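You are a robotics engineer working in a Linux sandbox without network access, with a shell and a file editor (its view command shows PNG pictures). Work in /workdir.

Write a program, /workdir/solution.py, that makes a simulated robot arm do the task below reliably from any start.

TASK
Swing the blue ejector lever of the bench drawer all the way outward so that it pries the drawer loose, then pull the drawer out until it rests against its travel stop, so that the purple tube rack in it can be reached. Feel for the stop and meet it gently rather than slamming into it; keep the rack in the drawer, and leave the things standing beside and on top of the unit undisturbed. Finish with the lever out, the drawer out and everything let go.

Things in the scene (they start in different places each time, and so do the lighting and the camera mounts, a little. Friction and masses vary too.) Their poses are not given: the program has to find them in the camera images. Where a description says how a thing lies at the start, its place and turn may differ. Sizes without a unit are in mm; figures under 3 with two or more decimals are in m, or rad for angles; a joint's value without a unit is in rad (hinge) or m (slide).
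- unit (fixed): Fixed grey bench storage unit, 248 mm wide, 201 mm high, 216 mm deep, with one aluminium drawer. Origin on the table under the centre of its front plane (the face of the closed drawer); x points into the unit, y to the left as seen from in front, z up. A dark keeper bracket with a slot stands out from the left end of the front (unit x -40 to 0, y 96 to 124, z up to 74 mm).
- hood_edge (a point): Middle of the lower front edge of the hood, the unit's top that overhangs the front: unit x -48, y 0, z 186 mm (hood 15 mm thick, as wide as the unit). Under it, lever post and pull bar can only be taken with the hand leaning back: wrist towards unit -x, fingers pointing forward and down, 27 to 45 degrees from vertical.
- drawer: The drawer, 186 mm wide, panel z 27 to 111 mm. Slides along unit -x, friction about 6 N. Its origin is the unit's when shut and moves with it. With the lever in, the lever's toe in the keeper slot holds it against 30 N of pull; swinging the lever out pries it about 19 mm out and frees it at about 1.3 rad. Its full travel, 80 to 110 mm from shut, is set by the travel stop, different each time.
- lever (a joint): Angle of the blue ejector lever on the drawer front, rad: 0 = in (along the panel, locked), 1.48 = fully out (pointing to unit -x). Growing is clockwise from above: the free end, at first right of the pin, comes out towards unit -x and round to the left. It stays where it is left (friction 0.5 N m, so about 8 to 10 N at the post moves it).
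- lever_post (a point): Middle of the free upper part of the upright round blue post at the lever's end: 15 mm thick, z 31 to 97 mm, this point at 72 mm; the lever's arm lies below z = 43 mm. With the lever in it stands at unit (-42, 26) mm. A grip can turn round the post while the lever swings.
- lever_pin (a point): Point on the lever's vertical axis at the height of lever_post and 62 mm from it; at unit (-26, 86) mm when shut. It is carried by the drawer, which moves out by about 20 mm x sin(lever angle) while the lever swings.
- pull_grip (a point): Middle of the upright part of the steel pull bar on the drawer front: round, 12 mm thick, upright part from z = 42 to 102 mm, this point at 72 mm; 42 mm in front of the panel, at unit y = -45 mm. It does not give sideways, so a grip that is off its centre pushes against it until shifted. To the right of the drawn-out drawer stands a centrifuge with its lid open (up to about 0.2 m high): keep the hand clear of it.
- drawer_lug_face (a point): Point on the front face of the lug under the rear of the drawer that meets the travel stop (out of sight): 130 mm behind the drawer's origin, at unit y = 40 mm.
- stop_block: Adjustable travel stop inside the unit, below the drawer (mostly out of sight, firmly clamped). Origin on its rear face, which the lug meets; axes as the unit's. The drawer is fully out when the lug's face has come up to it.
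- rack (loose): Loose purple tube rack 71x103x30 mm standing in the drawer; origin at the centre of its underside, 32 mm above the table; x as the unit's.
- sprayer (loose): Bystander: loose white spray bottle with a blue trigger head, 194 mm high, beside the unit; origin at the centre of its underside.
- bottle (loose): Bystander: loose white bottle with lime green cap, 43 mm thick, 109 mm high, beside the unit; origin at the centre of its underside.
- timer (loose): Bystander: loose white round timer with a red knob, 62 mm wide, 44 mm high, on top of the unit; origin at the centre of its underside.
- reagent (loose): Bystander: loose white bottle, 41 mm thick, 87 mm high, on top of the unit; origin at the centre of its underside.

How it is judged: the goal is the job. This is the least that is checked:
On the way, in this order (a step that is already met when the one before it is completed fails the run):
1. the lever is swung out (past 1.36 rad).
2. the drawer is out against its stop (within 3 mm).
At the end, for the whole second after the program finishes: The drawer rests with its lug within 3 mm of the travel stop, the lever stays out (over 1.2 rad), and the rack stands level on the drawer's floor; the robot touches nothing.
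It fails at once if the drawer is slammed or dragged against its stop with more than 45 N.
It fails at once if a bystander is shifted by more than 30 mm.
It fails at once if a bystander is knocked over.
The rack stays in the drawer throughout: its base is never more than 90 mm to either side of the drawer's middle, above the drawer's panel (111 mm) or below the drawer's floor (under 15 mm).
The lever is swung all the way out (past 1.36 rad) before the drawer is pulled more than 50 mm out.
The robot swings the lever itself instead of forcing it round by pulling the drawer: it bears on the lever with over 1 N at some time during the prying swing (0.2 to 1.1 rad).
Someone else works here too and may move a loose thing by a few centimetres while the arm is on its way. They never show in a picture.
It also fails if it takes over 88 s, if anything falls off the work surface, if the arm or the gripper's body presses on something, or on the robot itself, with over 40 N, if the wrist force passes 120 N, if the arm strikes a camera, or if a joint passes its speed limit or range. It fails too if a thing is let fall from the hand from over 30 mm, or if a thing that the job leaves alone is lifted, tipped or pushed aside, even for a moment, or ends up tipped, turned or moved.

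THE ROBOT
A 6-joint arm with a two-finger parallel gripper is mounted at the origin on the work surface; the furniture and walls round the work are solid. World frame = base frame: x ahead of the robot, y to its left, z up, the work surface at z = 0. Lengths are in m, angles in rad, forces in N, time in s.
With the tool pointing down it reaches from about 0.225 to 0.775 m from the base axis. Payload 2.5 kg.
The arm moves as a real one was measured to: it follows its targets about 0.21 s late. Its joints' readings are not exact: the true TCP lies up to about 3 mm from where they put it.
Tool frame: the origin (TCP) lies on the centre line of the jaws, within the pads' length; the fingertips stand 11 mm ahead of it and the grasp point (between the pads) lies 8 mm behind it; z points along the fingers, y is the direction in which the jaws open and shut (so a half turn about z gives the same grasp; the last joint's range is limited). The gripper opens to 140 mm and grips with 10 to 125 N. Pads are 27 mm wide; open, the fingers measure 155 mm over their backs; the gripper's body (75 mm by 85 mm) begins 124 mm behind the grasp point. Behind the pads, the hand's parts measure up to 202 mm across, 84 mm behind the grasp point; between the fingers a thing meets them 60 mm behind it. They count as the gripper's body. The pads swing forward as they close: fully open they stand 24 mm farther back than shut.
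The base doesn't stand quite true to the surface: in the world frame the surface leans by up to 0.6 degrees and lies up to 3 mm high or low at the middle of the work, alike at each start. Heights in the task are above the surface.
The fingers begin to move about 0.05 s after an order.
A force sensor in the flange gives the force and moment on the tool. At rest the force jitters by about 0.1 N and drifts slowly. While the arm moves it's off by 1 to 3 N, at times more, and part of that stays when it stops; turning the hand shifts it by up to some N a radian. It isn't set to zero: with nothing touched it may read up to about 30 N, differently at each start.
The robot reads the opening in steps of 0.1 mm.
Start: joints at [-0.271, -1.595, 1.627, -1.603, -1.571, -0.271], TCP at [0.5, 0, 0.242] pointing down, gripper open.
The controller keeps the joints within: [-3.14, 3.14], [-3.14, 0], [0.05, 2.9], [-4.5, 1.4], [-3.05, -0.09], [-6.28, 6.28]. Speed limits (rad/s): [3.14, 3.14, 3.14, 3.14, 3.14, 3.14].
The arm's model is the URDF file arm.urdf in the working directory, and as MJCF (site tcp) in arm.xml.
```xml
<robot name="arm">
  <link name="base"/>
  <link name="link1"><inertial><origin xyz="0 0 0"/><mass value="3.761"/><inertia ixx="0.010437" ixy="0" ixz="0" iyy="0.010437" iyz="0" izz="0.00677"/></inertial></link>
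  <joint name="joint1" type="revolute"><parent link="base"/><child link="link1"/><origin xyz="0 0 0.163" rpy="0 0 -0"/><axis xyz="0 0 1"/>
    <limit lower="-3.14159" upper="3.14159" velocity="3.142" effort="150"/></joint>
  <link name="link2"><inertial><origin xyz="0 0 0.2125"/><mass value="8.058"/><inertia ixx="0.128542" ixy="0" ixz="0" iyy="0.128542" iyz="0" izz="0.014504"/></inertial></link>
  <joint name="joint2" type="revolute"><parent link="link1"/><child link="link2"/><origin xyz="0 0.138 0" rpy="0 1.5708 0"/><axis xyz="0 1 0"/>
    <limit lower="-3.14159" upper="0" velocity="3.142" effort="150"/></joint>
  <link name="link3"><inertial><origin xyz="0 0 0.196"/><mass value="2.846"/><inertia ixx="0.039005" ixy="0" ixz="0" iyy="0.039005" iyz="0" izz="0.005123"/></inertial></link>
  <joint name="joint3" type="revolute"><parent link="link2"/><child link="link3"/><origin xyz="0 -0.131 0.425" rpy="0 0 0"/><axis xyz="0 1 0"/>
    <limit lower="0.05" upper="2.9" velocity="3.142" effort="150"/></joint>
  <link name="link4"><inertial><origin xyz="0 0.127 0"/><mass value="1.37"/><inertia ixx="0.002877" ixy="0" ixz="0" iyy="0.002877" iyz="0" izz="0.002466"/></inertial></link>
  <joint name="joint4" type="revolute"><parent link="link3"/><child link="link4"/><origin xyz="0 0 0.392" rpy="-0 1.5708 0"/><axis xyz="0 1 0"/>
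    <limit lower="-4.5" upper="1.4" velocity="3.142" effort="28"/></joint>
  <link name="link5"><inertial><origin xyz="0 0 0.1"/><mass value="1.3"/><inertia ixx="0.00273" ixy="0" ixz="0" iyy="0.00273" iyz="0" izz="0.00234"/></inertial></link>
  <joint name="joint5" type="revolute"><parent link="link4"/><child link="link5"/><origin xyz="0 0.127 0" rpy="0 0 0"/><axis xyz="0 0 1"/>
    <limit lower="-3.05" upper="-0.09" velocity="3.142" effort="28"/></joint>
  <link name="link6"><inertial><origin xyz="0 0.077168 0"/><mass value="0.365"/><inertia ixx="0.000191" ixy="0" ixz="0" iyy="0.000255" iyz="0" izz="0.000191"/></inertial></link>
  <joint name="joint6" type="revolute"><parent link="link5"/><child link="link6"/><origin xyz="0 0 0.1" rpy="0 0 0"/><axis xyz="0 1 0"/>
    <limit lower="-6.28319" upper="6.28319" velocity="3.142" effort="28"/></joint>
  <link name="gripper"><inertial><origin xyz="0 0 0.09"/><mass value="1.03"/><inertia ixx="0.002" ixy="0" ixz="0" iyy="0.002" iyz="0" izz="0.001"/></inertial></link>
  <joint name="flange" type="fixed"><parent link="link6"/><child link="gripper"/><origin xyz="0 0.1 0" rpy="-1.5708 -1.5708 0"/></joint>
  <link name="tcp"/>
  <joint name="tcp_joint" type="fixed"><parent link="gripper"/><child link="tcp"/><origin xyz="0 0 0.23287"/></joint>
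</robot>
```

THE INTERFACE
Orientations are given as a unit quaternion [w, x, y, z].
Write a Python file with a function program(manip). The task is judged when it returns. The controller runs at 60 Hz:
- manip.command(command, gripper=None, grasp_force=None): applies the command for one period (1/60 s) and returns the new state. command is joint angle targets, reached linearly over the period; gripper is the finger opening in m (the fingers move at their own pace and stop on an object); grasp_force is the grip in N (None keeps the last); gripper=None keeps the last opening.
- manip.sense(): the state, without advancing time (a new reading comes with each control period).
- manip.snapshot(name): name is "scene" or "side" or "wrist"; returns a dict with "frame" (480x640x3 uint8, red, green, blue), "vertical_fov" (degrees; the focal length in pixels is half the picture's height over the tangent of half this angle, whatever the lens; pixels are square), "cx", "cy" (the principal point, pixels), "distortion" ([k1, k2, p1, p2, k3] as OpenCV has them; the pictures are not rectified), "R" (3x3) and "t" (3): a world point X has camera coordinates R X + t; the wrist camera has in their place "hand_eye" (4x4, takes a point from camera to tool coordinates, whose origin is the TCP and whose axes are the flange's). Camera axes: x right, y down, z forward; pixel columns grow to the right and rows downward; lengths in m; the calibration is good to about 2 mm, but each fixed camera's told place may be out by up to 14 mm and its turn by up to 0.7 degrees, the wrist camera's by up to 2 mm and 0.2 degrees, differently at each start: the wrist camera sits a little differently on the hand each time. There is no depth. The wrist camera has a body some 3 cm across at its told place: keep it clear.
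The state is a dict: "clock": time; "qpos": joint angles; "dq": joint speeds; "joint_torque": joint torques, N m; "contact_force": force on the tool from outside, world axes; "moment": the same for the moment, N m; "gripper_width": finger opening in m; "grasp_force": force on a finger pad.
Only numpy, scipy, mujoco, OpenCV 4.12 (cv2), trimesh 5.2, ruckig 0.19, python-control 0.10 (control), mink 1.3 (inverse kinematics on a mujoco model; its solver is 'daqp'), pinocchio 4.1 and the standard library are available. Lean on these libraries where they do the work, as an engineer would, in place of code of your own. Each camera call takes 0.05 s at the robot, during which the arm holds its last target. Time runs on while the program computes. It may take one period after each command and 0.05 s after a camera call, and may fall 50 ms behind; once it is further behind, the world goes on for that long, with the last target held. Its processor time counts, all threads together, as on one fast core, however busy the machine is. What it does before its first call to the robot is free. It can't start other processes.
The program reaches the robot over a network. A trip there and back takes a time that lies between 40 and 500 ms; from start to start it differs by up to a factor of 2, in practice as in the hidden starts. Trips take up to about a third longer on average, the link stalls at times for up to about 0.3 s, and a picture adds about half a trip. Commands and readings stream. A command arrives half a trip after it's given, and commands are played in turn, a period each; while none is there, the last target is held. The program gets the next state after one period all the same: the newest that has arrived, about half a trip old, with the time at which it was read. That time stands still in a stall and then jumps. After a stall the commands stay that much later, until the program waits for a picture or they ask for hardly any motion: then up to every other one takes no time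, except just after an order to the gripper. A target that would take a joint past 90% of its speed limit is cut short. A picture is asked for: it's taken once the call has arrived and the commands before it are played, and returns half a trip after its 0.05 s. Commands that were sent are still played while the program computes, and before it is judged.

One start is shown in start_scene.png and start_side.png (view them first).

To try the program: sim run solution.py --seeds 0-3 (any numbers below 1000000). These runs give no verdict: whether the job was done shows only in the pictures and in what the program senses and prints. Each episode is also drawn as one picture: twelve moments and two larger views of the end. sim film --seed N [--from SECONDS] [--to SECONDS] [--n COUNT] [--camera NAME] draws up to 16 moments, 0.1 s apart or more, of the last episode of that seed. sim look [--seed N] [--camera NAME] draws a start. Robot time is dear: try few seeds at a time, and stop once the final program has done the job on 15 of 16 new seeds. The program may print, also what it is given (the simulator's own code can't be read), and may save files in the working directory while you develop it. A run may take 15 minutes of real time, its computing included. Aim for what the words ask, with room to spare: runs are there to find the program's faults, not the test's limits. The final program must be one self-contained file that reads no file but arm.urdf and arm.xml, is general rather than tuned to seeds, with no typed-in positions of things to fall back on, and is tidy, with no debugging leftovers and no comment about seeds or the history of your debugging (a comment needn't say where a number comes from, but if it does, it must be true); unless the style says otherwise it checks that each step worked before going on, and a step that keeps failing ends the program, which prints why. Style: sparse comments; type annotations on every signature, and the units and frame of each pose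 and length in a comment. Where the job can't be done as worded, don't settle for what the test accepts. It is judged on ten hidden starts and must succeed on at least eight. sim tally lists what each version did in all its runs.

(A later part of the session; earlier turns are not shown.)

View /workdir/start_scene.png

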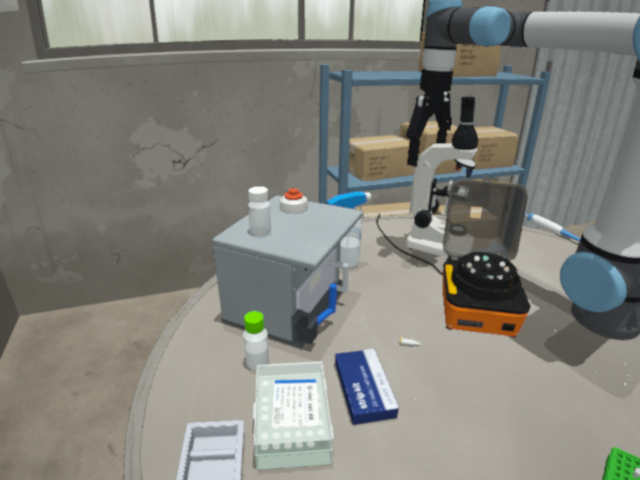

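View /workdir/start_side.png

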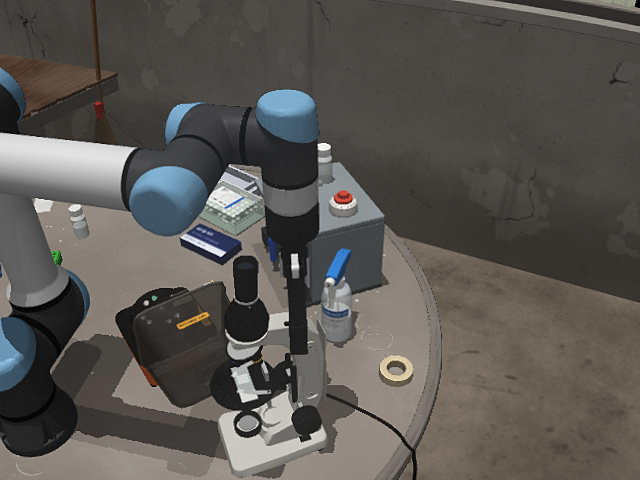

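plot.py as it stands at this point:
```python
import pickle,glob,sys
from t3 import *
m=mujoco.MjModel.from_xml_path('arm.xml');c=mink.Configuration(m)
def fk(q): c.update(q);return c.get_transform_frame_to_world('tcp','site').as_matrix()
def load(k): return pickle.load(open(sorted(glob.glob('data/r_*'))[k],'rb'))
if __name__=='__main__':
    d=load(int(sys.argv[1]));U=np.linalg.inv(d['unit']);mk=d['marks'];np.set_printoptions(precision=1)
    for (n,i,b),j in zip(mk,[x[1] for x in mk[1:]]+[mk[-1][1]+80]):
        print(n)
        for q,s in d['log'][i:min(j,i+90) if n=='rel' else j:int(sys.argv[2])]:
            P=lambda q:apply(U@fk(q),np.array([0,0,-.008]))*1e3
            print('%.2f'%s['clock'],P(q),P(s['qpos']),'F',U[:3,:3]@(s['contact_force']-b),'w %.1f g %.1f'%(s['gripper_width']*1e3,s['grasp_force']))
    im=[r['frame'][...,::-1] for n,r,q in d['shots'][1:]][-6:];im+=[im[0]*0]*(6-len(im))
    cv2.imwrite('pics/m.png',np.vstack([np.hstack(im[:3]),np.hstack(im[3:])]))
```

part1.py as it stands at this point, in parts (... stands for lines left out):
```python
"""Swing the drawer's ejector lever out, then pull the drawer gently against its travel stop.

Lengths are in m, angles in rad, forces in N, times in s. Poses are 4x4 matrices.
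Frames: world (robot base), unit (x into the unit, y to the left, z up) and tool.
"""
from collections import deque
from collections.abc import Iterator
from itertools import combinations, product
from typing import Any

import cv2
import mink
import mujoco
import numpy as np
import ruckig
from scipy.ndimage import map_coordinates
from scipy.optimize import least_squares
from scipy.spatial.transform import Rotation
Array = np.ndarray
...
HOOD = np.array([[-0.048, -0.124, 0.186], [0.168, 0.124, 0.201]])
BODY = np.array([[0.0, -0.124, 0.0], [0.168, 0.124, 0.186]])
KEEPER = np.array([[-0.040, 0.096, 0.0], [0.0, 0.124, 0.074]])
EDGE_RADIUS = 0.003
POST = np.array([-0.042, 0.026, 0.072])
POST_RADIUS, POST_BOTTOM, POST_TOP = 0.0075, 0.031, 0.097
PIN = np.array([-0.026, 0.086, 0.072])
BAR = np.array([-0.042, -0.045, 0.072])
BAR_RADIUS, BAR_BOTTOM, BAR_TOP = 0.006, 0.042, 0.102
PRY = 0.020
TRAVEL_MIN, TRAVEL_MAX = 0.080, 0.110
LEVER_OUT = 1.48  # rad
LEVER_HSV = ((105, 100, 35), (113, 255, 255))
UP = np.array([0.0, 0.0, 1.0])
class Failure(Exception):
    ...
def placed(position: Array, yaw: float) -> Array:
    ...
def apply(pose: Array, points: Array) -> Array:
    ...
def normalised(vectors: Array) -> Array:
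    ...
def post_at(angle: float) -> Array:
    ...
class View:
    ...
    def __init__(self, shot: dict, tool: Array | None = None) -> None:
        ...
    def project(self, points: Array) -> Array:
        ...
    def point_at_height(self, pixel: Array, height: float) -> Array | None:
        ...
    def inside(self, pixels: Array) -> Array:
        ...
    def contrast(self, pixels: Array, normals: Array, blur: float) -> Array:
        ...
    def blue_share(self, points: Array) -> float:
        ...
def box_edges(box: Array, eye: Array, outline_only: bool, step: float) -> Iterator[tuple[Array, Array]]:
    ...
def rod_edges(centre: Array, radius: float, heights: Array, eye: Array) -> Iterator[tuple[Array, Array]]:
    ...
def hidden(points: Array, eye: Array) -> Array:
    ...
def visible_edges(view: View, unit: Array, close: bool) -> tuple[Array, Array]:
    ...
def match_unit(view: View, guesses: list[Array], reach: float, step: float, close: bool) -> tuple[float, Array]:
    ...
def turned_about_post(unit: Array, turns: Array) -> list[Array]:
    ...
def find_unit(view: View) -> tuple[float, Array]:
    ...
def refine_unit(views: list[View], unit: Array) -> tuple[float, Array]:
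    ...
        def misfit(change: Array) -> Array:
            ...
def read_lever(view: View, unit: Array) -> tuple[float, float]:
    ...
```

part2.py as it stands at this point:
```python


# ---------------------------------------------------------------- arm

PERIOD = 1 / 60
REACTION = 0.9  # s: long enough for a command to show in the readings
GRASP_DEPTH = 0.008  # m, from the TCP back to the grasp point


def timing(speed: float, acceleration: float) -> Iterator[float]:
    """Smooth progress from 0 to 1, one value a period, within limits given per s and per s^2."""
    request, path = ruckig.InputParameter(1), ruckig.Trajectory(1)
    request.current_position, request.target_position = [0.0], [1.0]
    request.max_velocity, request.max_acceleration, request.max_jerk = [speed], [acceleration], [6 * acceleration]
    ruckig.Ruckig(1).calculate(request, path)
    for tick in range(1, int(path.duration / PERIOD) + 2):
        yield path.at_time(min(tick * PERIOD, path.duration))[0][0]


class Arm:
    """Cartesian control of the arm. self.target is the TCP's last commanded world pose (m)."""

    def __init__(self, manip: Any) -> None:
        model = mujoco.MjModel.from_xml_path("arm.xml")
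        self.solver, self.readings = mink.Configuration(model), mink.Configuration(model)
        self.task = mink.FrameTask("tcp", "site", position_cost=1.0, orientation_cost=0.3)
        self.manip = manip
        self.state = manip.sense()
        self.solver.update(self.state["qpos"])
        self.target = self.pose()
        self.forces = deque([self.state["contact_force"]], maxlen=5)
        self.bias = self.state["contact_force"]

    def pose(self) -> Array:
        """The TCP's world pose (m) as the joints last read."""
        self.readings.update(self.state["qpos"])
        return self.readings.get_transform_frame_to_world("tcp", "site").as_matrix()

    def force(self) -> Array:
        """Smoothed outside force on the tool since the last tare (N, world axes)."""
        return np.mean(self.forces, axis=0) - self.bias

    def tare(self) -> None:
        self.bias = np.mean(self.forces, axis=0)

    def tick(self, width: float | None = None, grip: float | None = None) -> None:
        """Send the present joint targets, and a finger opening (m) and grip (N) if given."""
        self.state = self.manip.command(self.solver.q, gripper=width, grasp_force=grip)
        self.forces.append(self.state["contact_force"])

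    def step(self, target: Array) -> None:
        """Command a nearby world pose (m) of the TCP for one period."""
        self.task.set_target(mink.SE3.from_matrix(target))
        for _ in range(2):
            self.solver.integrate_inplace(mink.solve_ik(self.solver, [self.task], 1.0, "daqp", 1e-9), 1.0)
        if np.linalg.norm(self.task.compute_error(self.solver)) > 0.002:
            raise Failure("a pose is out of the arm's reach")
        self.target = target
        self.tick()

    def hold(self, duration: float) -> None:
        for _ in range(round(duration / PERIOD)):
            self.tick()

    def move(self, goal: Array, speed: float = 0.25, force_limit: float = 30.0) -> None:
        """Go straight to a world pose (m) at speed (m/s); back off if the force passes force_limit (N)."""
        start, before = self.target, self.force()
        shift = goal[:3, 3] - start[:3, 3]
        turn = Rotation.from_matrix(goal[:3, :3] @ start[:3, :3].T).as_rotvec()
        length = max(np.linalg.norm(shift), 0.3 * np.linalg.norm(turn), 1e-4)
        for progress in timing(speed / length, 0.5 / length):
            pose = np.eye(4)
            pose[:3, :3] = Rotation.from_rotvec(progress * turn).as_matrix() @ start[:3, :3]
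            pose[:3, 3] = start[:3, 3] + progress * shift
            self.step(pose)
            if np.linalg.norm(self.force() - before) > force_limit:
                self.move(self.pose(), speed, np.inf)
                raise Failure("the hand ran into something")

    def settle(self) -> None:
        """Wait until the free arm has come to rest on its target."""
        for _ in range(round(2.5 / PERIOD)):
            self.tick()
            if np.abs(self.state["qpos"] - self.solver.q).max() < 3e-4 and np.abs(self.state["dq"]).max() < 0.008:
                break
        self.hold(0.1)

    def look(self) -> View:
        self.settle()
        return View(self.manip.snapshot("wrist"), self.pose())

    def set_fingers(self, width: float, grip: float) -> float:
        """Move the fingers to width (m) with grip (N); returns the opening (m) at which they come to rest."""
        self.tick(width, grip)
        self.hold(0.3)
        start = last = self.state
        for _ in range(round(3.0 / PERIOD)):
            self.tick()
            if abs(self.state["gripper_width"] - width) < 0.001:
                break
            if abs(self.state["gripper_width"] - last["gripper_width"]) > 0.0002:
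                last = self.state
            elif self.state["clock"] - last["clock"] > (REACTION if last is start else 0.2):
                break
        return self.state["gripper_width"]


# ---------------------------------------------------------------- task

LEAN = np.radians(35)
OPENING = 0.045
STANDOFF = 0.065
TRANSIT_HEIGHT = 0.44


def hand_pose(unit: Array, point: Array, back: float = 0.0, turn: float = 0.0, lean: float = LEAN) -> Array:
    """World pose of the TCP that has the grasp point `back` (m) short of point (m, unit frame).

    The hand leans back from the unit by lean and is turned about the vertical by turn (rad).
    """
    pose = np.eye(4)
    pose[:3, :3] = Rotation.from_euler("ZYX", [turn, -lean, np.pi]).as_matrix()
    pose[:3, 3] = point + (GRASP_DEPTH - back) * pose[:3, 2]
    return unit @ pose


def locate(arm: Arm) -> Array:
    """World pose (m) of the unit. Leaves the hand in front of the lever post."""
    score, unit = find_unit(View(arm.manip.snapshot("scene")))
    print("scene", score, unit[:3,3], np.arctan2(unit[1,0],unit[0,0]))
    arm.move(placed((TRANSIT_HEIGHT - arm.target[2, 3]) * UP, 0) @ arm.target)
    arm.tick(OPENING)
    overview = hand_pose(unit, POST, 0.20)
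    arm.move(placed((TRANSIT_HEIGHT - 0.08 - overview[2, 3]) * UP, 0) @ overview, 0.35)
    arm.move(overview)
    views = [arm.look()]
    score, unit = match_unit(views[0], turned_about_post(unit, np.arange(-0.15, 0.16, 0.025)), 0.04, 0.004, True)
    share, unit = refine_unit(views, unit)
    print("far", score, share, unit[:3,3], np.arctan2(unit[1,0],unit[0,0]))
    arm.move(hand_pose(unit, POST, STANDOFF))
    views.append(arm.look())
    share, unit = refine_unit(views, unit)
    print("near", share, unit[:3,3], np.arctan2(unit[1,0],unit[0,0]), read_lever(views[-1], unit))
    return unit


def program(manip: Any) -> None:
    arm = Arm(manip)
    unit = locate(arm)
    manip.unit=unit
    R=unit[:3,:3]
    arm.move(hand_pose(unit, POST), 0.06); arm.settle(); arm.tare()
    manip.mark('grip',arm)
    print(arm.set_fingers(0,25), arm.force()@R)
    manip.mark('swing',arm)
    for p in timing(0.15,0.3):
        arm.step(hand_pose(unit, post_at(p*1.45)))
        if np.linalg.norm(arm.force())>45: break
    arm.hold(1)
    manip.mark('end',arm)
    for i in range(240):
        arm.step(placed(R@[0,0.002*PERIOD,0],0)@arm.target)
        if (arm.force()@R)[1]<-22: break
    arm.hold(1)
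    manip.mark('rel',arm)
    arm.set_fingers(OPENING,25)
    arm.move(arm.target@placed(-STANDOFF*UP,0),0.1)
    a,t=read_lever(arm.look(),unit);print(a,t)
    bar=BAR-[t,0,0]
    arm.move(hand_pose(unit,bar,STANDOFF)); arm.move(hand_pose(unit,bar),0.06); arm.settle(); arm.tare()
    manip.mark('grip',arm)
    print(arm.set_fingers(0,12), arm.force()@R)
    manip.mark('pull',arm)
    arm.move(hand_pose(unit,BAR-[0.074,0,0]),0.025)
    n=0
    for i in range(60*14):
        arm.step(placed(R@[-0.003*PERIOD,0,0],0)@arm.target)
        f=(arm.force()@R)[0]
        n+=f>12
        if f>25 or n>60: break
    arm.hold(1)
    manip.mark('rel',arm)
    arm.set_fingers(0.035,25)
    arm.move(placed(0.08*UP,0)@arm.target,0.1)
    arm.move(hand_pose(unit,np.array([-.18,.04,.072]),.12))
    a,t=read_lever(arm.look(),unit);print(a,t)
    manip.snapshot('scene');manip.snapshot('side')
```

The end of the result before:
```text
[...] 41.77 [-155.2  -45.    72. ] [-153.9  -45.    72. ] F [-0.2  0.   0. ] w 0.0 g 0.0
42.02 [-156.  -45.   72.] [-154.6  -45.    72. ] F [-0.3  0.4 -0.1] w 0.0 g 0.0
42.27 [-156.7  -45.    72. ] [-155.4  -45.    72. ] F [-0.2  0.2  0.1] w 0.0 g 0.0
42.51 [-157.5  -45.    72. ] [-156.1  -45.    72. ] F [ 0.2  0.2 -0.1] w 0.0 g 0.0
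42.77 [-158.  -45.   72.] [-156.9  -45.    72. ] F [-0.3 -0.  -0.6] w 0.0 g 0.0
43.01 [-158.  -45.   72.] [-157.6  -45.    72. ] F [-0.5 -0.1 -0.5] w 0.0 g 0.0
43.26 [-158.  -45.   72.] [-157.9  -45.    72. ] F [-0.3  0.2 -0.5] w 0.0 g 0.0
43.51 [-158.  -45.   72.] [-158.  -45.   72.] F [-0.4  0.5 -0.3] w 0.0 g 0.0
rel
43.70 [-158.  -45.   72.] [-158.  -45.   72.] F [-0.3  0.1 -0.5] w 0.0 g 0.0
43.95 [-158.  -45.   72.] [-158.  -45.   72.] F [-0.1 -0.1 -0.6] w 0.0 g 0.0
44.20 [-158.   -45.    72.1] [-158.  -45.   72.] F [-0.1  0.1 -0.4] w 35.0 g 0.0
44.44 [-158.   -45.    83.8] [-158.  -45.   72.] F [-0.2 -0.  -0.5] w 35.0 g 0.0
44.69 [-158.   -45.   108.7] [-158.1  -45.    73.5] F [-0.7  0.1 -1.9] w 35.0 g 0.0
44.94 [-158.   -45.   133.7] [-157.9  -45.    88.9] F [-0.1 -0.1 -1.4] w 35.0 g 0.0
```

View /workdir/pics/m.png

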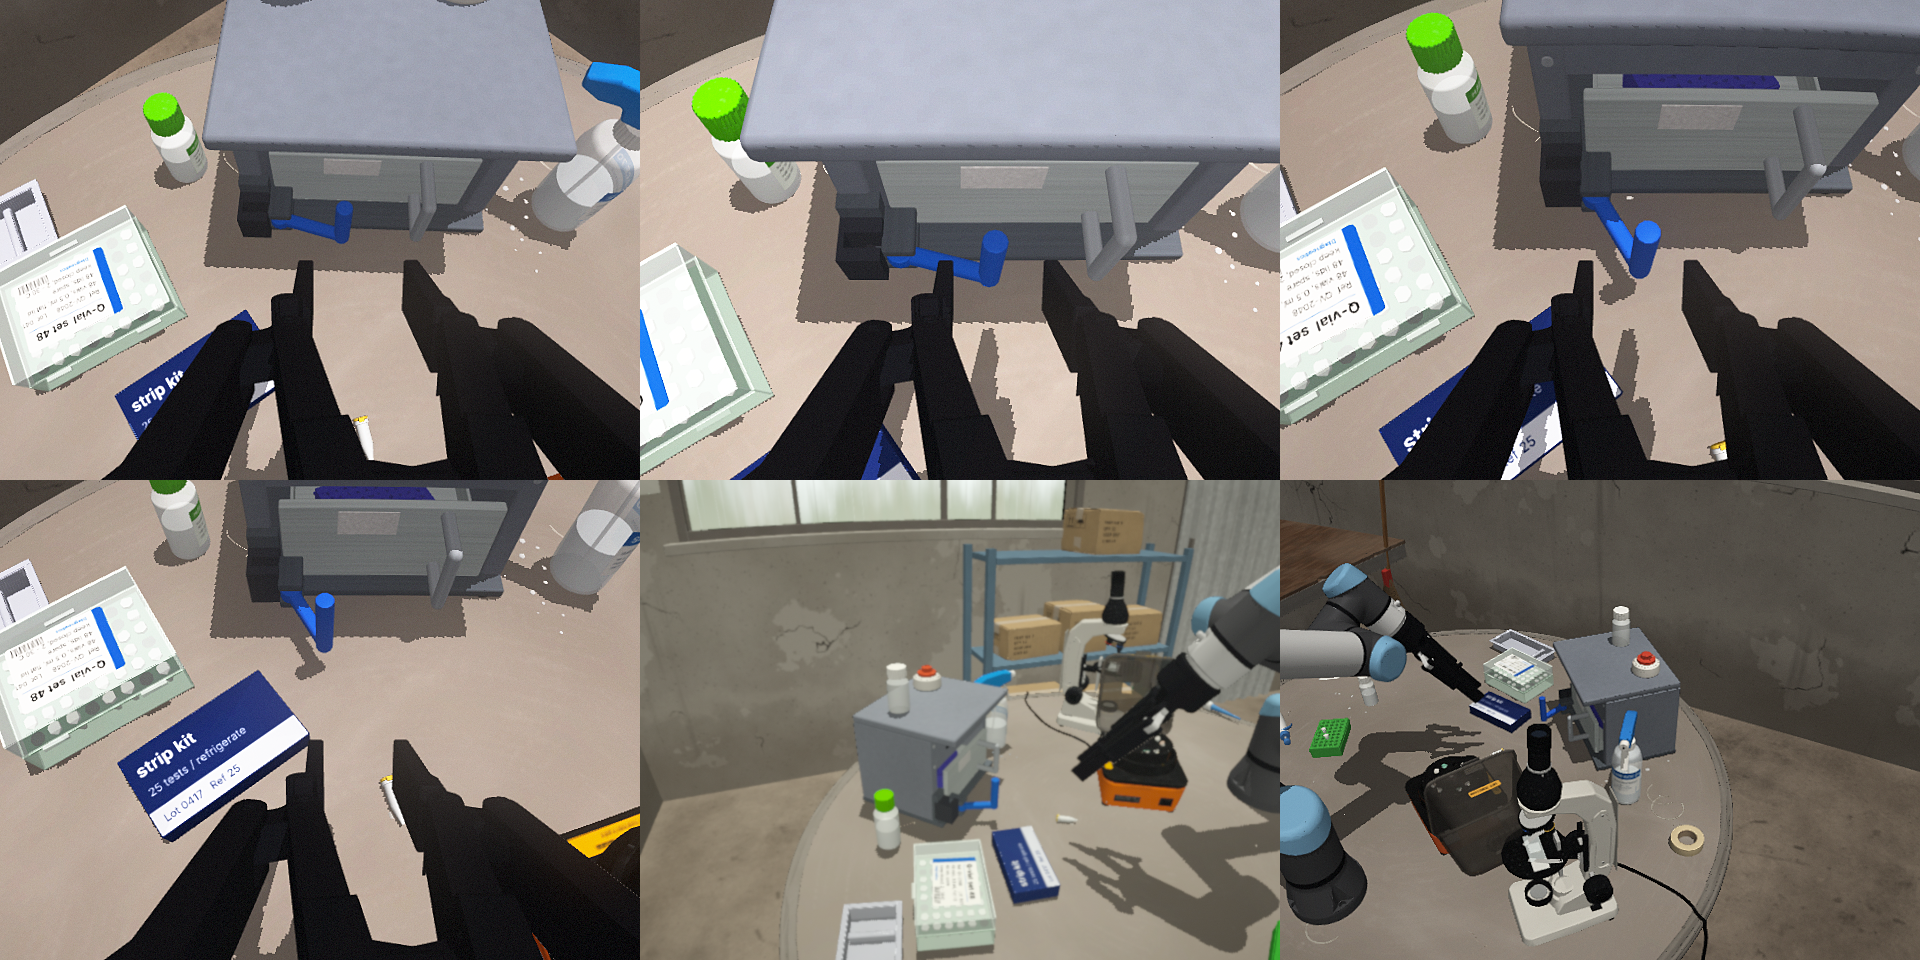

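```bash
cd /workdir; python - <<'E'
s=open('part1.py').read()
s=s.replace("from collections.abc import Iterator","from collections.abc import Callable, Iterator")
open('part1.py','w').write(s)
s=open('part2.py').read()
s=s[:s.index("# ---------------------------------------------------------------- task")]
s+='''# ---------------------------------------------------------------- task

LEAN = np.radians(35)
OPENING = 0.045  # m
STANDOFF = 0.065  # m, back along the fingers
TRANSIT_HEIGHT = 0.44  # m, world frame: the TCP clears the things on the bench
GRIP = 18.0  # N: light, so that the pads slip before the stop is overloaded
PULL_TURN = -0.3  # rad: keeps the wrist to the left, away from the centrifuge
GIVE = 8e-5  # m/s per N of force across a path
STOP_RISE = 6.0  # N above the sliding drag
GUIDE_LIMIT = 42.0  # N
LEVER_DONE = 1.41  # rad
ATTEMPTS = 3


def hand_pose(unit: Array, point: Array, back: float = 0.0, turn: float = 0.0) -> Array:
    """World pose of the TCP with the grasp point `back` (m) short of point (m, unit frame).

    The hand leans back from the unit and is turned about the vertical by turn (rad).
    """
    pose = np.eye(4)
    pose[:3, :3] = Rotation.from_euler("ZYX", [turn, -LEAN, np.pi]).as_matrix()
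    pose[:3, 3] = point + (GRASP_DEPTH - back) * pose[:3, 2]
    return unit @ pose


class Guide:
    """Leads a gripped handle along a path, giving way to forces across it.

    path maps a position along it (rad or m) to the grasp point (m, unit frame).
    """

    def __init__(self, arm: Arm, unit: Array, path: Callable[[float], Array], start: float, turn: float) -> None:
        self.arm, self.unit, self.path, self.position, self.turn = arm, unit, path, start, turn
        self.offset = np.zeros(3)
        self.drags: deque[float] = deque(maxlen=round(3.0 / PERIOD))

    def take(self, thickness: float) -> None:
        """Close the fingers on the handle, which is thickness (m) across."""
        point = self.path(self.position)
        self.arm.move(hand_pose(self.unit, point, STANDOFF, self.turn))
        self.arm.move(hand_pose(self.unit, point, 0.0, self.turn), 0.06, 15.0)
        self.arm.settle()
        self.arm.tare()
        self.arm.manip.mark('grip',self.arm)
        width = self.arm.set_fingers(0.0, GRIP)
        if abs(width - thickness) > 0.004:
            raise Failure(f"the fingers closed to {width * 1e3:.1f} mm, not on the handle")

    def step(self, position: float) -> None:
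        ahead = normalised(self.path(position + 1e-4) - self.path(position))
        force = self.arm.force() @ self.unit[:3, :3]
        if np.linalg.norm(force) > GUIDE_LIMIT:
            raise Failure("the handle is jammed")
        if self.arm.state["gripper_width"] < 0.006:
            raise Failure("the handle slipped out of the fingers")
        self.drags.append(-force @ ahead)
        self.offset += GIVE * PERIOD * (force + self.drags[-1] * ahead)
        self.position = position
        self.arm.step(hand_pose(self.unit, self.path(position) + self.offset, 0.0, self.turn))

    def advance(self, end: float, speed: float) -> None:
        start, length = self.position, end - self.position
        if length > 0:
            for progress in timing(speed / length, 1.5 * speed / length):
                self.step(start + progress * length)

    def feel_for_stop(self, limit: float, speed: float) -> None:
        """Creep on until the drag rises and stays up with the hand at rest."""
        self.arm.manip.mark('feel',self.arm)
        while self.position < limit:
            self.step(self.position + speed * PERIOD)
            sliding = np.median(self.drags)
            if self.drags[-1] > sliding + STOP_RISE:
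                ticks = round(0.5 / PERIOD)
                for _ in range(ticks):
                    self.step(self.position)
                if np.mean(list(self.drags)[-ticks:]) > sliding + STOP_RISE / 2:
                    print('stop', self.position, sliding, max(self.drags), self.offset)
                    return
        raise Failure("no stop was felt")


def let_go(arm: Arm, retreat: Array) -> None:
    """Open the fingers and withdraw by retreat (m, world axes)."""
    arm.manip.mark('rel',arm)
    if arm.set_fingers(OPENING, GRIP) < OPENING - 0.01:
        raise RuntimeError("the fingers do not open")
    arm.move(placed(retreat, 0) @ arm.target, 0.12)


def locate(arm: Arm) -> tuple[Array, View]:
    """World pose (m) of the unit and a close view of its front."""
    scene = View(arm.manip.snapshot("scene"))
    arm.move(placed((TRANSIT_HEIGHT - arm.target[2, 3]) * UP, 0) @ arm.target)
    score, unit = find_unit(scene)
    for camera in ("scene", "side"):
        if score < 0.5:
            score, unit = find_unit(View(arm.manip.snapshot(camera)))
    if score < 0.5:
        raise Failure("the unit is not to be found in the fixed cameras' pictures")
    print("scene", score, unit[:3,3], np.arctan2(unit[1,0],unit[0,0]))

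    arm.tick(OPENING)
    overview = hand_pose(unit, POST, 0.20)
    arm.move(placed((TRANSIT_HEIGHT - overview[2, 3]) * UP, 0) @ overview, 0.35)
    arm.move(overview)
    for _ in range(ATTEMPTS):
        far = arm.look()
        _, guess = match_unit(far, turned_about_post(unit, np.arange(-0.2, 0.21, 0.025)), 0.04, 0.004, True)
        share, guess = refine_unit([far], guess)
        print("far", share, guess[:3,3], np.arctan2(guess[1,0],guess[0,0]))
        if share > 0.5:
            arm.move(hand_pose(guess, POST, STANDOFF))
            near = arm.look()
            share, guess = refine_unit([far, near], guess)
            print("near", share, guess[:3,3], np.arctan2(guess[1,0],guess[0,0]))
            if share > 0.5:
                return guess, near
        overview = placed(unit[:3, :3] @ [-0.01, 0.02, 0.01], 0) @ overview
        arm.move(overview)
    raise Failure("the unit's outline does not fit the wrist pictures")


def swing_lever(arm: Arm, unit: Array, angle: float, travel: float) -> tuple[float, float]:
    """Swing the lever out from angle (rad) and drawer travel (m); returns both as seen afterwards."""

    def path(position: float) -> Array:
        # The post rolls along the pad that pushes it, so it is taken deep and the hand leads it outward.
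        rolled = POST_RADIUS * (position - (angle + LEVER_OUT) / 2)
        return post_at(position) + [-rolled - max(travel - PRY, 0), 0, 0.003]

    guide = Guide(arm, unit, path, angle, 0.0)
    try:
        guide.take(2 * POST_RADIUS)
        guide.advance(LEVER_OUT - 0.08, 0.2)
        guide.feel_for_stop(LEVER_OUT + 0.18, 0.04)
    except Failure as failure:
        print(f"Swinging the lever: {failure}.")
    let_go(arm, -STANDOFF * arm.target[:3, 2])
    return read_lever(arm.look(), unit)


def pull_drawer(arm: Arm, unit: Array, travel: float) -> tuple[float | None, float, float]:
    """Pull the drawer out from travel (m).

    Returns the travel (m) at which the stop was felt, if it was, and the lever angle (rad) and travel seen afterwards.
    """

    def path(position: float) -> Array:
        return BAR + [-position, 0, 0.002]

    guide, stop = Guide(arm, unit, path, travel, PULL_TURN), None
    try:
        guide.take(2 * BAR_RADIUS)
        guide.advance(TRAVEL_MIN - 0.008, 0.02)
        guide.feel_for_stop(TRAVEL_MAX + 0.012, 0.0025)
        stop = guide.position
    except Failure as failure:
        print(f"Pulling the drawer: {failure}.")
    # Straight up once the bar is well out from under the hood.
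    let_go(arm, 0.07 * UP if guide.position > 0.06 else -STANDOFF * arm.target[:3, 2])
    arm.move(hand_pose(unit, post_at(LEVER_OUT) - [max(guide.position - PRY, 0), 0.02, 0], 0.09))
    return stop, *read_lever(arm.look(), unit)


def open_drawer(arm: Arm) -> None:
    unit, view = locate(arm)
    arm.manip.unit=unit
    angle, travel = read_lever(view, unit)
    print(angle, travel)
    swings = pulls = 0
    while True:
        if angle < LEVER_DONE:
            if swings == ATTEMPTS:
                raise Failure(f"the lever stays at {angle:.2f} rad")
            swings += 1
            angle, travel = swing_lever(arm, unit, angle, travel)
            print(angle, travel)
            continue
        if pulls == ATTEMPTS:
            raise Failure(f"the drawer stands {travel * 1e3:.0f} mm out and is not known to be at its stop")
        pulls += 1
        stop, angle, travel = pull_drawer(arm, unit, travel)
        print(stop, angle, travel)
        if stop is not None and angle >= LEVER_DONE and travel > max(stop - 0.010, TRAVEL_MIN - 0.005):
            print(f"Done: the lever is at {angle:.2f} rad and the drawer at its stop, {travel * 1e3:.0f} mm out.")
            return


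def program(manip: Any) -> None:
    try:
        open_drawer(Arm(manip))
    except (Failure, RuntimeError) as failure:
        print(f"Stopped: {failure}.")
'''
open('part2.py','w').write(s)
E
cat part1.py part2.py dev.py > try.py; sim run try.py --seeds 4-4; python plot.py -1 20
```

View /workdir/pics/m.png

```text
seed 4: ran (66.61 s, 0.88 s of it while the program computed)
  peaks (forces smoothed over 0.04 s; joint_speed as a share of its limit): {'wrist_N': 30.06, 'joint_speed': 0.26}
  printed:
    scene 0.8494323171682097 [ 5.01506817e-01  3.22153644e-01 -2.77555756e-17] 0.4386045503961718
    far 0.6091954022988506 [ 0.49760841  0.33255058 -0.00906736] 0.44622737604932344
    near 0.5221518987341772 [ 0.49733363  0.33224813 -0.0082237 ] 0.45333452187726647
    0.03588235294117652 0.006352941176470589
    stop 1.5719999999999807 11.853535913839984 22.438231597075063 [-0.0002663   0.00017737  0.00049542]
    1.4547058823529408 0.018176470588235294
    stop 0.1119999999999956 6.261762895143802 27.336672631719182 [ 0.         -0.00024528 -0.00097518]
    0.1119999999999956 1.4594117647058822 0.09705882352941178
    stop 0.09818382352941166 2.931114080462941 11.7186966947081 [ 0.         -0.00059124 -0.00058602]
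    0.09818382352941166 1.4735294117647055 0.09294117647058824
    Done: the lever is at 1.47 rad and the drawer at its stop, 93 mm out.
seed 4 drawn, picture: /workdir/pics/film_4_4.png
1 run
grip
11.80 [-39.4  26.6  75. ] [-39.5  26.6  75. ] F [-0.1  0.1  0.2] w 45.0 g 0.0
12.13 [-39.4  26.6  75. ] [-39.5  27.2  74.9] F [-2.3 12.7  2.1] w 14.2 g 21.7
12.47 [-39.5  26.7  75. ] [-39.5  27.5  75. ] F [-1.2  6.6  1.4] w 14.2 g 21.5
12.80 [-41.2  27.2  75. ] [-39.5  27.5  75.1] F [0.9 5.9 0.1] w 14.2 g 21.2
13.13 [-45.7  28.5  75. ] [-40.9  27.6  75.2] F [ 9.3  3.8 -4.5] w 14.2 g 20.4
13.47 [-51.3  30.3  74.9] [-45.   28.6  75.2] F [12.3  2.  -5.7] w 14.2 g 20.1
13.80 [-56.7  32.3  74.7] [-50.3  30.   75.3] F [11.7 -0.7 -4.6] w 14.2 g 20.1
14.13 [-62.   34.5  74.6] [-55.7  31.7  75.2] F [11.4 -2.6 -3.1] w 14.2 g 20.1
14.47 [-67.2  36.8  74.5] [-61.   33.6  75.2] F [ 9.8 -5.7 -1.8] w 14.2 g 20.2
14.80 [-72.1  39.4  74.5] [-66.   35.7  75.2] F [ 8.9 -7.9 -0.9] w 14.2 g 20.3
15.12 [-76.9  42.1  74.4] [-70.9  37.9  75.2] F [ 8.2 -9.3 -0.8] w 14.2 g 20.4
15.47 [-81.5  45.   74.4] [-75.8  40.5  75.2] F [  6.6 -10.2   0.9] w 14.2 g 20.5
15.80 [-85.9  48.   74.5] [-80.4  43.3  75.2] F [  6.1 -10.6   1.1] w 14.2 g 20.5
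16.13 [-89.9  51.3  74.5] [-84.8  46.4  75.2] F [  6.  -10.7   0.4] w 14.2 g 20.4
16.47 [-93.7  54.7  74.5] [-88.9  49.7  75.1] F [  5.6 -10.5   1.1] w 14.2 g 20.2
16.80 [-97.2  58.3  74.5] [-92.7  53.1  75.1] F [  6.1 -10.6   0.7] w 14.2 g 20.1
17.13 [-100.3   62.    74.5] [-96.2  56.7  75.1] F [  5.7 -10.5   0.5] w 14.2 g 20.0
17.47 [-103.1   65.8   74.5] [-99.4  60.4  75.1] F [  6.7 -11.   -0. ] w 14.2 g 19.8
17.80 [-105.5   69.8   74.5] [-102.2   64.2   75.1] F [  6.2 -10.5   0.7] w 14.2 g 19.8
18.13 [-107.6   73.8   74.6] [-104.7   68.    75.1] F [  4.3 -12.4   1.7] w 14.2 g 19.9
18.47 [-109.4   77.9   74.6] [-106.9   71.8   75.1] F [ -0.7 -14.6   4.4] w 14.2 g 20.3
18.80 [-111.    81.9   74.7] [-108.8   75.8   75.1] F [ -2.9 -14.9   4.9] w 14.2 g 20.3
19.13 [-112.1   86.1   74.8] [-110.3   80.2   75.1] F [  5.9 -10.9  -1.8] w 14.2 g 19.1
19.46 [-112.6   89.8   74.8] [-111.5   84.2   75.2] F [  5.8 -10.6  -1.6] w 14.2 g 18.9
19.80 [-112.7   91.6   74.8] [-112.1   88.    75.1] F [  4.8 -11.1  -0.5] w 14.2 g 18.8
feel
20.02 [-112.7   91.8   74.8] [-112.2   89.5   75.1] F [  3.5 -11.6   0.5] w 14.2 g 18.8
20.37 [-112.7   92.6   74.8] [-112.2   90.3   75.1] F [  1.2 -12.    1.8] w 14.2 g 19.0
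20.70 [-112.7   93.4   74.9] [-112.3   91.1   75.1] F [  0.5 -11.7   2. ] w 14.2 g 19.0
21.03 [-112.8   94.2   74.9] [-112.3   91.9   75.1] F [  0.4 -11.7   1.9] w 14.2 g 18.9
21.37 [-112.8   95.1   75. ] [-112.4   92.7   75.1] F [  1.5 -11.6   1. ] w 14.2 g 18.7
21.69 [-112.7   95.9   75. ] [-112.4   93.5   75.1] F [  1.  -11.4   1.3] w 14.2 g 18.7
22.03 [-112.7   96.7   75. ] [-112.4   94.4   75.1] F [  1.5 -11.5   1.1] w 14.2 g 18.6
22.37 [-112.6   97.5   75.1] [-112.4   95.2   75.1] F [  1.1 -11.7   1.4] w 14.2 g 18.6
22.70 [-112.6   98.3   75.1] [-112.4   96.    75.2] F [ -0.3 -11.8   1.6] w 14.2 g 18.6
23.03 [-112.5   99.1   75.1] [-112.3   96.8   75.2] F [ -0.7 -11.7   1.7] w 14.2 g 18.6
23.37 [-112.4   99.9   75.2] [-112.3   97.6   75.2] F [ -1.5 -12.3   1.5] w 14.2 g 18.5
23.70 [-112.4  100.7   75.2] [-112.3   98.4   75.2] F [ -1.2 -12.    1.5] w 14.2 g 18.4
24.03 [-112.3  101.5   75.3] [-112.2   99.    75.2] F [ -3.2 -14.3   2.4] w 14.2 g 18.6
24.37 [-112.2  102.2   75.4] [-112.2   99.3   75.1] F [ -6.  -18.4   4.2] w 14.2 g 19.1
24.70 [-112.3  102.2   75.5] [-112.2   99.6   75.1] F [ -5.7 -21.5   3.8] w 14.2 g 19.2
rel
24.82 [-112.4  102.2   75.5] [-112.2   99.6   75.2] F [ -4.7 -22.    3. ] w 14.2 g 19.1
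25.17 [-112.4  102.2   75.5] [-112.3  102.1   75.5] F [ 0.  -0.5 -0.3] w 44.3 g 0.0
25.50 [-121.4  102.2   88.4] [-112.4  102.3   75.6] F [ 0.1 -0.7 -0.7] w 45.0 g 0.0
25.83 [-143.7  102.2  120.2] [-121.   102.2   87.9] F [ 0.6 -1.1 -1.5] w 45.0 g 0.0
26.17 [-149.6  102.2  128.7] [-141.1  102.3  117.2] F [1.1 0.1 0.1] w 45.0 g 0.0
grip
30.55 [-60.2 -45.   74. ] [-60.2 -45.   74. ] F [-0.1  0.1  0.1] w 45.0 g 0.0
30.88 [-60.2 -45.   74. ] [-60.2 -45.   74. ] F [-4.5  1.1  4. ] w 12.4 g 9.9
31.21 [-60.2 -45.   74. ] [-60.2 -45.4  74.1] F [-2.8 -4.   1.2] w 11.6 g 17.3
31.55 [-62.2 -45.1  74. ] [-60.3 -45.4  74.1] F [ 0.9 -4.2 -1.2] w 11.6 g 16.6
31.88 [-67.5 -45.3  74. ] [-62.  -45.4  74.1] F [ 5.8 -3.9 -4.2] w 11.6 g 15.6
32.22 [-74.2 -45.4  73.9] [-66.9 -45.4  74.1] F [ 5.8 -2.9 -3.5] w 11.6 g 15.5
32.55 [-80.8 -45.4  73.8] [-73.4 -45.3  74. ] F [ 5.6 -2.  -3.3] w 11.6 g 15.5
32.88 [-87.5 -45.5  73.7] [-80.  -45.3  74. ] F [ 5.7 -1.2 -2.2] w 11.6 g 15.5
33.22 [-94.2 -45.5  73.6] [-86.6 -45.4  74. ] F [ 5.9 -0.7 -2.3] w 11.6 g 15.5
33.55 [-100.8  -45.5   73.6] [-93.3 -45.3  73.9] F [ 6.4  0.2 -1.7] w 11.6 g 15.5
33.88 [-107.5  -45.5   73.5] [-99.9 -45.3  74. ] F [ 6.9 -0.2 -1.2] w 11.6 g 15.5
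34.21 [-112.4  -45.5   73.5] [-106.   -45.3   74. ] F [ 6.2  0.4 -0.8] w 11.6 g 15.5
34.55 [-114.   -45.5   73.5] [-111.1  -45.3   74. ] F [ 5.8  0.6 -0.3] w 11.6 g 15.5
feel
34.65 [-114.   -45.5   73.5] [-112.1  -45.2   74. ] F [ 6.1  0.8 -0.2] w 11.6 g 15.5
34.98 [-114.9  -45.5   73.5] [-113.5  -45.2   74. ] F [ 6.   0.2 -0.4] w 11.6 g 15.5
35.32 [-115.7  -45.5   73.5] [-114.3  -45.2   74. ] F [ 6.   0.3 -0.4] w 11.6 g 15.5
35.64 [-116.5  -45.5   73.5] [-115.1  -45.2   74. ] F [ 5.9  0.5 -0.3] w 11.6 g 15.5
35.98 [-117.4  -45.4   73.5] [-116.   -45.2   74. ] F [ 5.9  0.5 -0. ] w 11.6 g 15.5
36.32 [-118.2  -45.4   73.5] [-116.8  -45.2   74. ] F [ 6.2  0.8 -0.1] w 11.6 g 15.6
36.65 [-119.   -45.4   73.5] [-117.6  -45.2   74. ] F [6.5 0.3 0.2] w 11.6 g 15.6
36.98 [-119.9  -45.4   73.5] [-118.5  -45.2   74. ] F [ 6.6  0.1 -0.2] w 11.6 g 15.6
37.27 [-120.7  -45.4   73.4] [-119.2  -45.2   73.9] F [ 6.1  0.4 -0.2] w 11.6 g 15.6
37.65 [-121.5  -45.4   73.4] [-119.9  -45.2   74. ] F [ 6.5  0.2 -0.2] w 11.6 g 15.6
37.98 [-122.4  -45.4   73.4] [-120.5  -45.2   74. ] F [ 6.   0.2 -0.2] w 11.6 g 15.6
38.32 [-123.2  -45.4   73.4] [-121.3  -45.2   74. ] F [ 6.   0.1 -0.2] w 11.6 g 15.6
38.65 [-124.   -45.4   73.4] [-122.1  -45.2   73.9] F [ 6.1 -0.5  0. ] w 11.6 g 15.6
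38.98 [-124.9  -45.4   73.4] [-122.9  -45.2   74. ] F [ 6.   0.2 -0.2] w 11.6 g 15.6
39.32 [-125.7  -45.4   73.4] [-123.8  -45.2   73.9] F [ 6.3  0.5 -0. ] w 11.6 g 15.6
39.65 [-126.5  -45.4   73.4] [-124.6  -45.2   74. ] F [ 6.5  0.5 -0. ] w 11.6 g 15.6
39.98 [-127.4  -45.3   73.4] [-125.4  -45.2   74. ] F [6.3 0.7 0.1] w 11.6 g 15.6
40.32 [-128.2  -45.3   73.4] [-126.3  -45.2   74. ] F [6.3 0.3 0.5] w 11.6 g 15.6
40.65 [-129.   -45.3   73.4] [-127.1  -45.1   74. ] F [6.3 0.1 0.3] w 11.6 g 15.6
40.98 [-129.9  -45.3   73.4] [-128.   -45.1   73.9] F [ 6.3 -0.   0.7] w 11.6 g 15.6
41.32 [-130.7  -45.3   73.4] [-128.8  -45.1   73.9] F [ 6.4 -0.1 -0. ] w 11.6 g 15.6
41.65 [-131.5  -45.3   73.4] [-129.6  -45.1   73.9] F [6.3 0.  0.1] w 11.6 g 15.6
41.98 [-132.4  -45.3   73.4] [-130.5  -45.1   74. ] F [6.2 0.1 0.1] w 11.6 g 15.6
42.32 [-133.2  -45.3   73.4] [-131.3  -45.1   74. ] F [6.2 0.1 0.5] w 11.6 g 15.6
42.65 [-134.   -45.3   73.5] [-132.1  -45.1   74. ] F [ 6.2 -0.3  0.3] w 11.6 g 15.6
42.98 [-134.9  -45.3   73.5] [-133.   -45.1   74. ] F [ 6.3 -0.  -0.2] w 11.6 g 15.6
43.32 [-135.7  -45.3   73.5] [-133.8  -45.1   74. ] F [ 6.2  0.2 -0.4] w 11.6 g 15.5
43.65 [-136.5  -45.3   73.5] [-134.7  -45.1   74. ] F [6.2 0.3 0. ] w 11.6 g 15.5
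43.98 [-137.4  -45.3   73.5] [-135.5  -45.1   74. ] F [ 6.7  0.3 -0.2] w 11.6 g 15.5
44.32 [-138.2  -45.3   73.4] [-136.3  -45.1   74. ] F [ 6.1  0.6 -0.4] w 11.6 g 15.5
44.65 [-139.   -45.3   73.4] [-137.2  -45.1   73.9] F [6.6 0.3 0.1] w 11.6 g 15.5
44.98 [-139.9  -45.3   73.4] [-138.   -45.1   73.9] F [ 6.   0.4 -0.3] w 11.6 g 15.6
45.32 [-140.7  -45.3   73.4] [-138.8  -45.1   74. ] F [5.9 0.2 0.1] w 11.6 g 15.6
45.65 [-141.5  -45.3   73.4] [-139.6  -45.1   74. ] F [ 6.1  0.3 -0. ] w 11.6 g 15.6
45.98 [-142.4  -45.3   73.4] [-140.5  -45.1   74. ] F [5.9 0.4 0.1] w 11.6 g 15.6
46.32 [-143.2  -45.3   73.4] [-141.3  -45.    74. ] F [ 5.7  0.2 -0.1] w 11.6 g 15.6
46.65 [-144.   -45.2   73.4] [-142.1  -45.    73.9] F [ 5.9  0.2 -0.4] w 11.6 g 15.6
46.98 [-144.9  -45.2   73.4] [-143.  -45.   74.] F [ 5.9 -0.   0.1] w 11.6 g 15.6
47.32 [-145.7  -45.2   73.4] [-143.8  -45.    73.9] F [ 5.7 -0.   0.1] w 11.6 g 15.6
47.65 [-146.5  -45.2   73.4] [-144.6  -45.    74. ] F [ 5.5 -0.2 -0. ] w 11.6 g 15.6
47.98 [-147.4  -45.2   73.4] [-145.5  -45.    73.9] F [6.2 0.2 0. ] w 11.6 g 15.6
48.32 [-148.2  -45.2   73.4] [-146.3  -45.    74. ] F [ 5.8 -0.  -0.5] w 11.6 g 15.6
48.65 [-149.   -45.2   73.4] [-147.1  -45.    74. ] F [6.2 0.3 0. ] w 11.6 g 15.6
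48.98 [-149.9  -45.2   73.4] [-148.   -45.    73.9] F [ 6.6 -0.1  0.3] w 11.6 g 15.6
49.31 [-150.7  -45.2   73.4] [-148.8  -45.    73.9] F [6.2 0.3 0.1] w 11.6 g 15.6
49.64 [-151.5  -45.2   73.4] [-149.6  -45.    74. ] F [ 7.  -0.2  0.2] w 11.6 g 15.6
49.98 [-152.4  -45.2   73.4] [-150.5  -45.    74. ] F [ 6.3 -0.1  0.4] w 11.6 g 15.6
50.32 [-153.2  -45.2   73.5] [-151.3  -45.    73.9] F [6.  0.2 0. ] w 11.6 g 15.6
50.65 [-154.   -45.2   73.4] [-152.   -44.9   74. ] F [18.6 -1.5 -8.6] w 11.5 g 15.4
50.98 [-154.   -45.2   73.2] [-152.5  -44.9   74.2] F [ 26.1  -0.5 -11.7] w 11.3 g 16.4
rel
51.15 [-154.   -45.2   73. ] [-152.8  -44.8   74.3] F [ 27.9  -0.2 -11.7] w 11.3 g 16.5
51.48 [-154.   -45.2   73. ] [-154.   -45.2   73. ] F [ 0.3 -0.3  0.1] w 43.3 g 0.0
51.82 [-154.   -45.2   87. ] [-154.   -45.3   73.1] F [ 0.2 -0.8  0.1] w 45.0 g 0.0
52.15 [-154.   -45.2  126.5] [-153.9  -45.3   86.4] F [ 0.2 -0.1 -0.8] w 45.0 g 0.0
52.48 [-154.   -45.2  143. ] [-153.5  -45.3  122.7] F [-0.6  0.2 -0.3] w 45.0 g 0.0
grip
60.02 [-139.1  -45.    74. ] [-139.   -45.    74.3] F [-0.1 -0.  -0. ] w 45.0 g 3.0
60.36 [-139.1  -45.    74. ] [-139.1  -45.4   74.1] F [  1.  -24.6  -4.4] w 13.6 g 17.4
feel
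60.58 [-139.1  -45.    74. ] [-139.1  -45.7   74.1] F [ 2.7 -8.2 -5.1] w 13.6 g 16.6
60.91 [-139.9  -45.2   73.9] [-139.2  -45.7   74.1] F [ 6.6 -8.4 -7.2] w 13.6 g 15.9
61.24 [-140.2  -45.4   73.6] [-139.7  -45.7   74.1] F [11.6 -7.3 -9.6] w 13.5 g 15.7
rel
61.52 [-140.2  -45.6   73.4] [-139.8  -45.7   74.1] F [10.7 -5.8 -7.6] w 13.5 g 15.7
61.86 [-140.2  -45.6   73.4] [-140.2  -45.6   73.4] F [ 5.8 -1.4 -6.5] w 44.1 g 0.0
62.19 [-140.2  -45.6   89.2] [-140.2  -45.6   73.5] F [ 5.5 -1.6 -6.7] w 45.0 g 0.0
62.52 [-140.2  -45.6  128.7] [-140.1  -45.6   88.4] F [ 6.2 -1.4 -8. ] w 45.0 g 0.0
```

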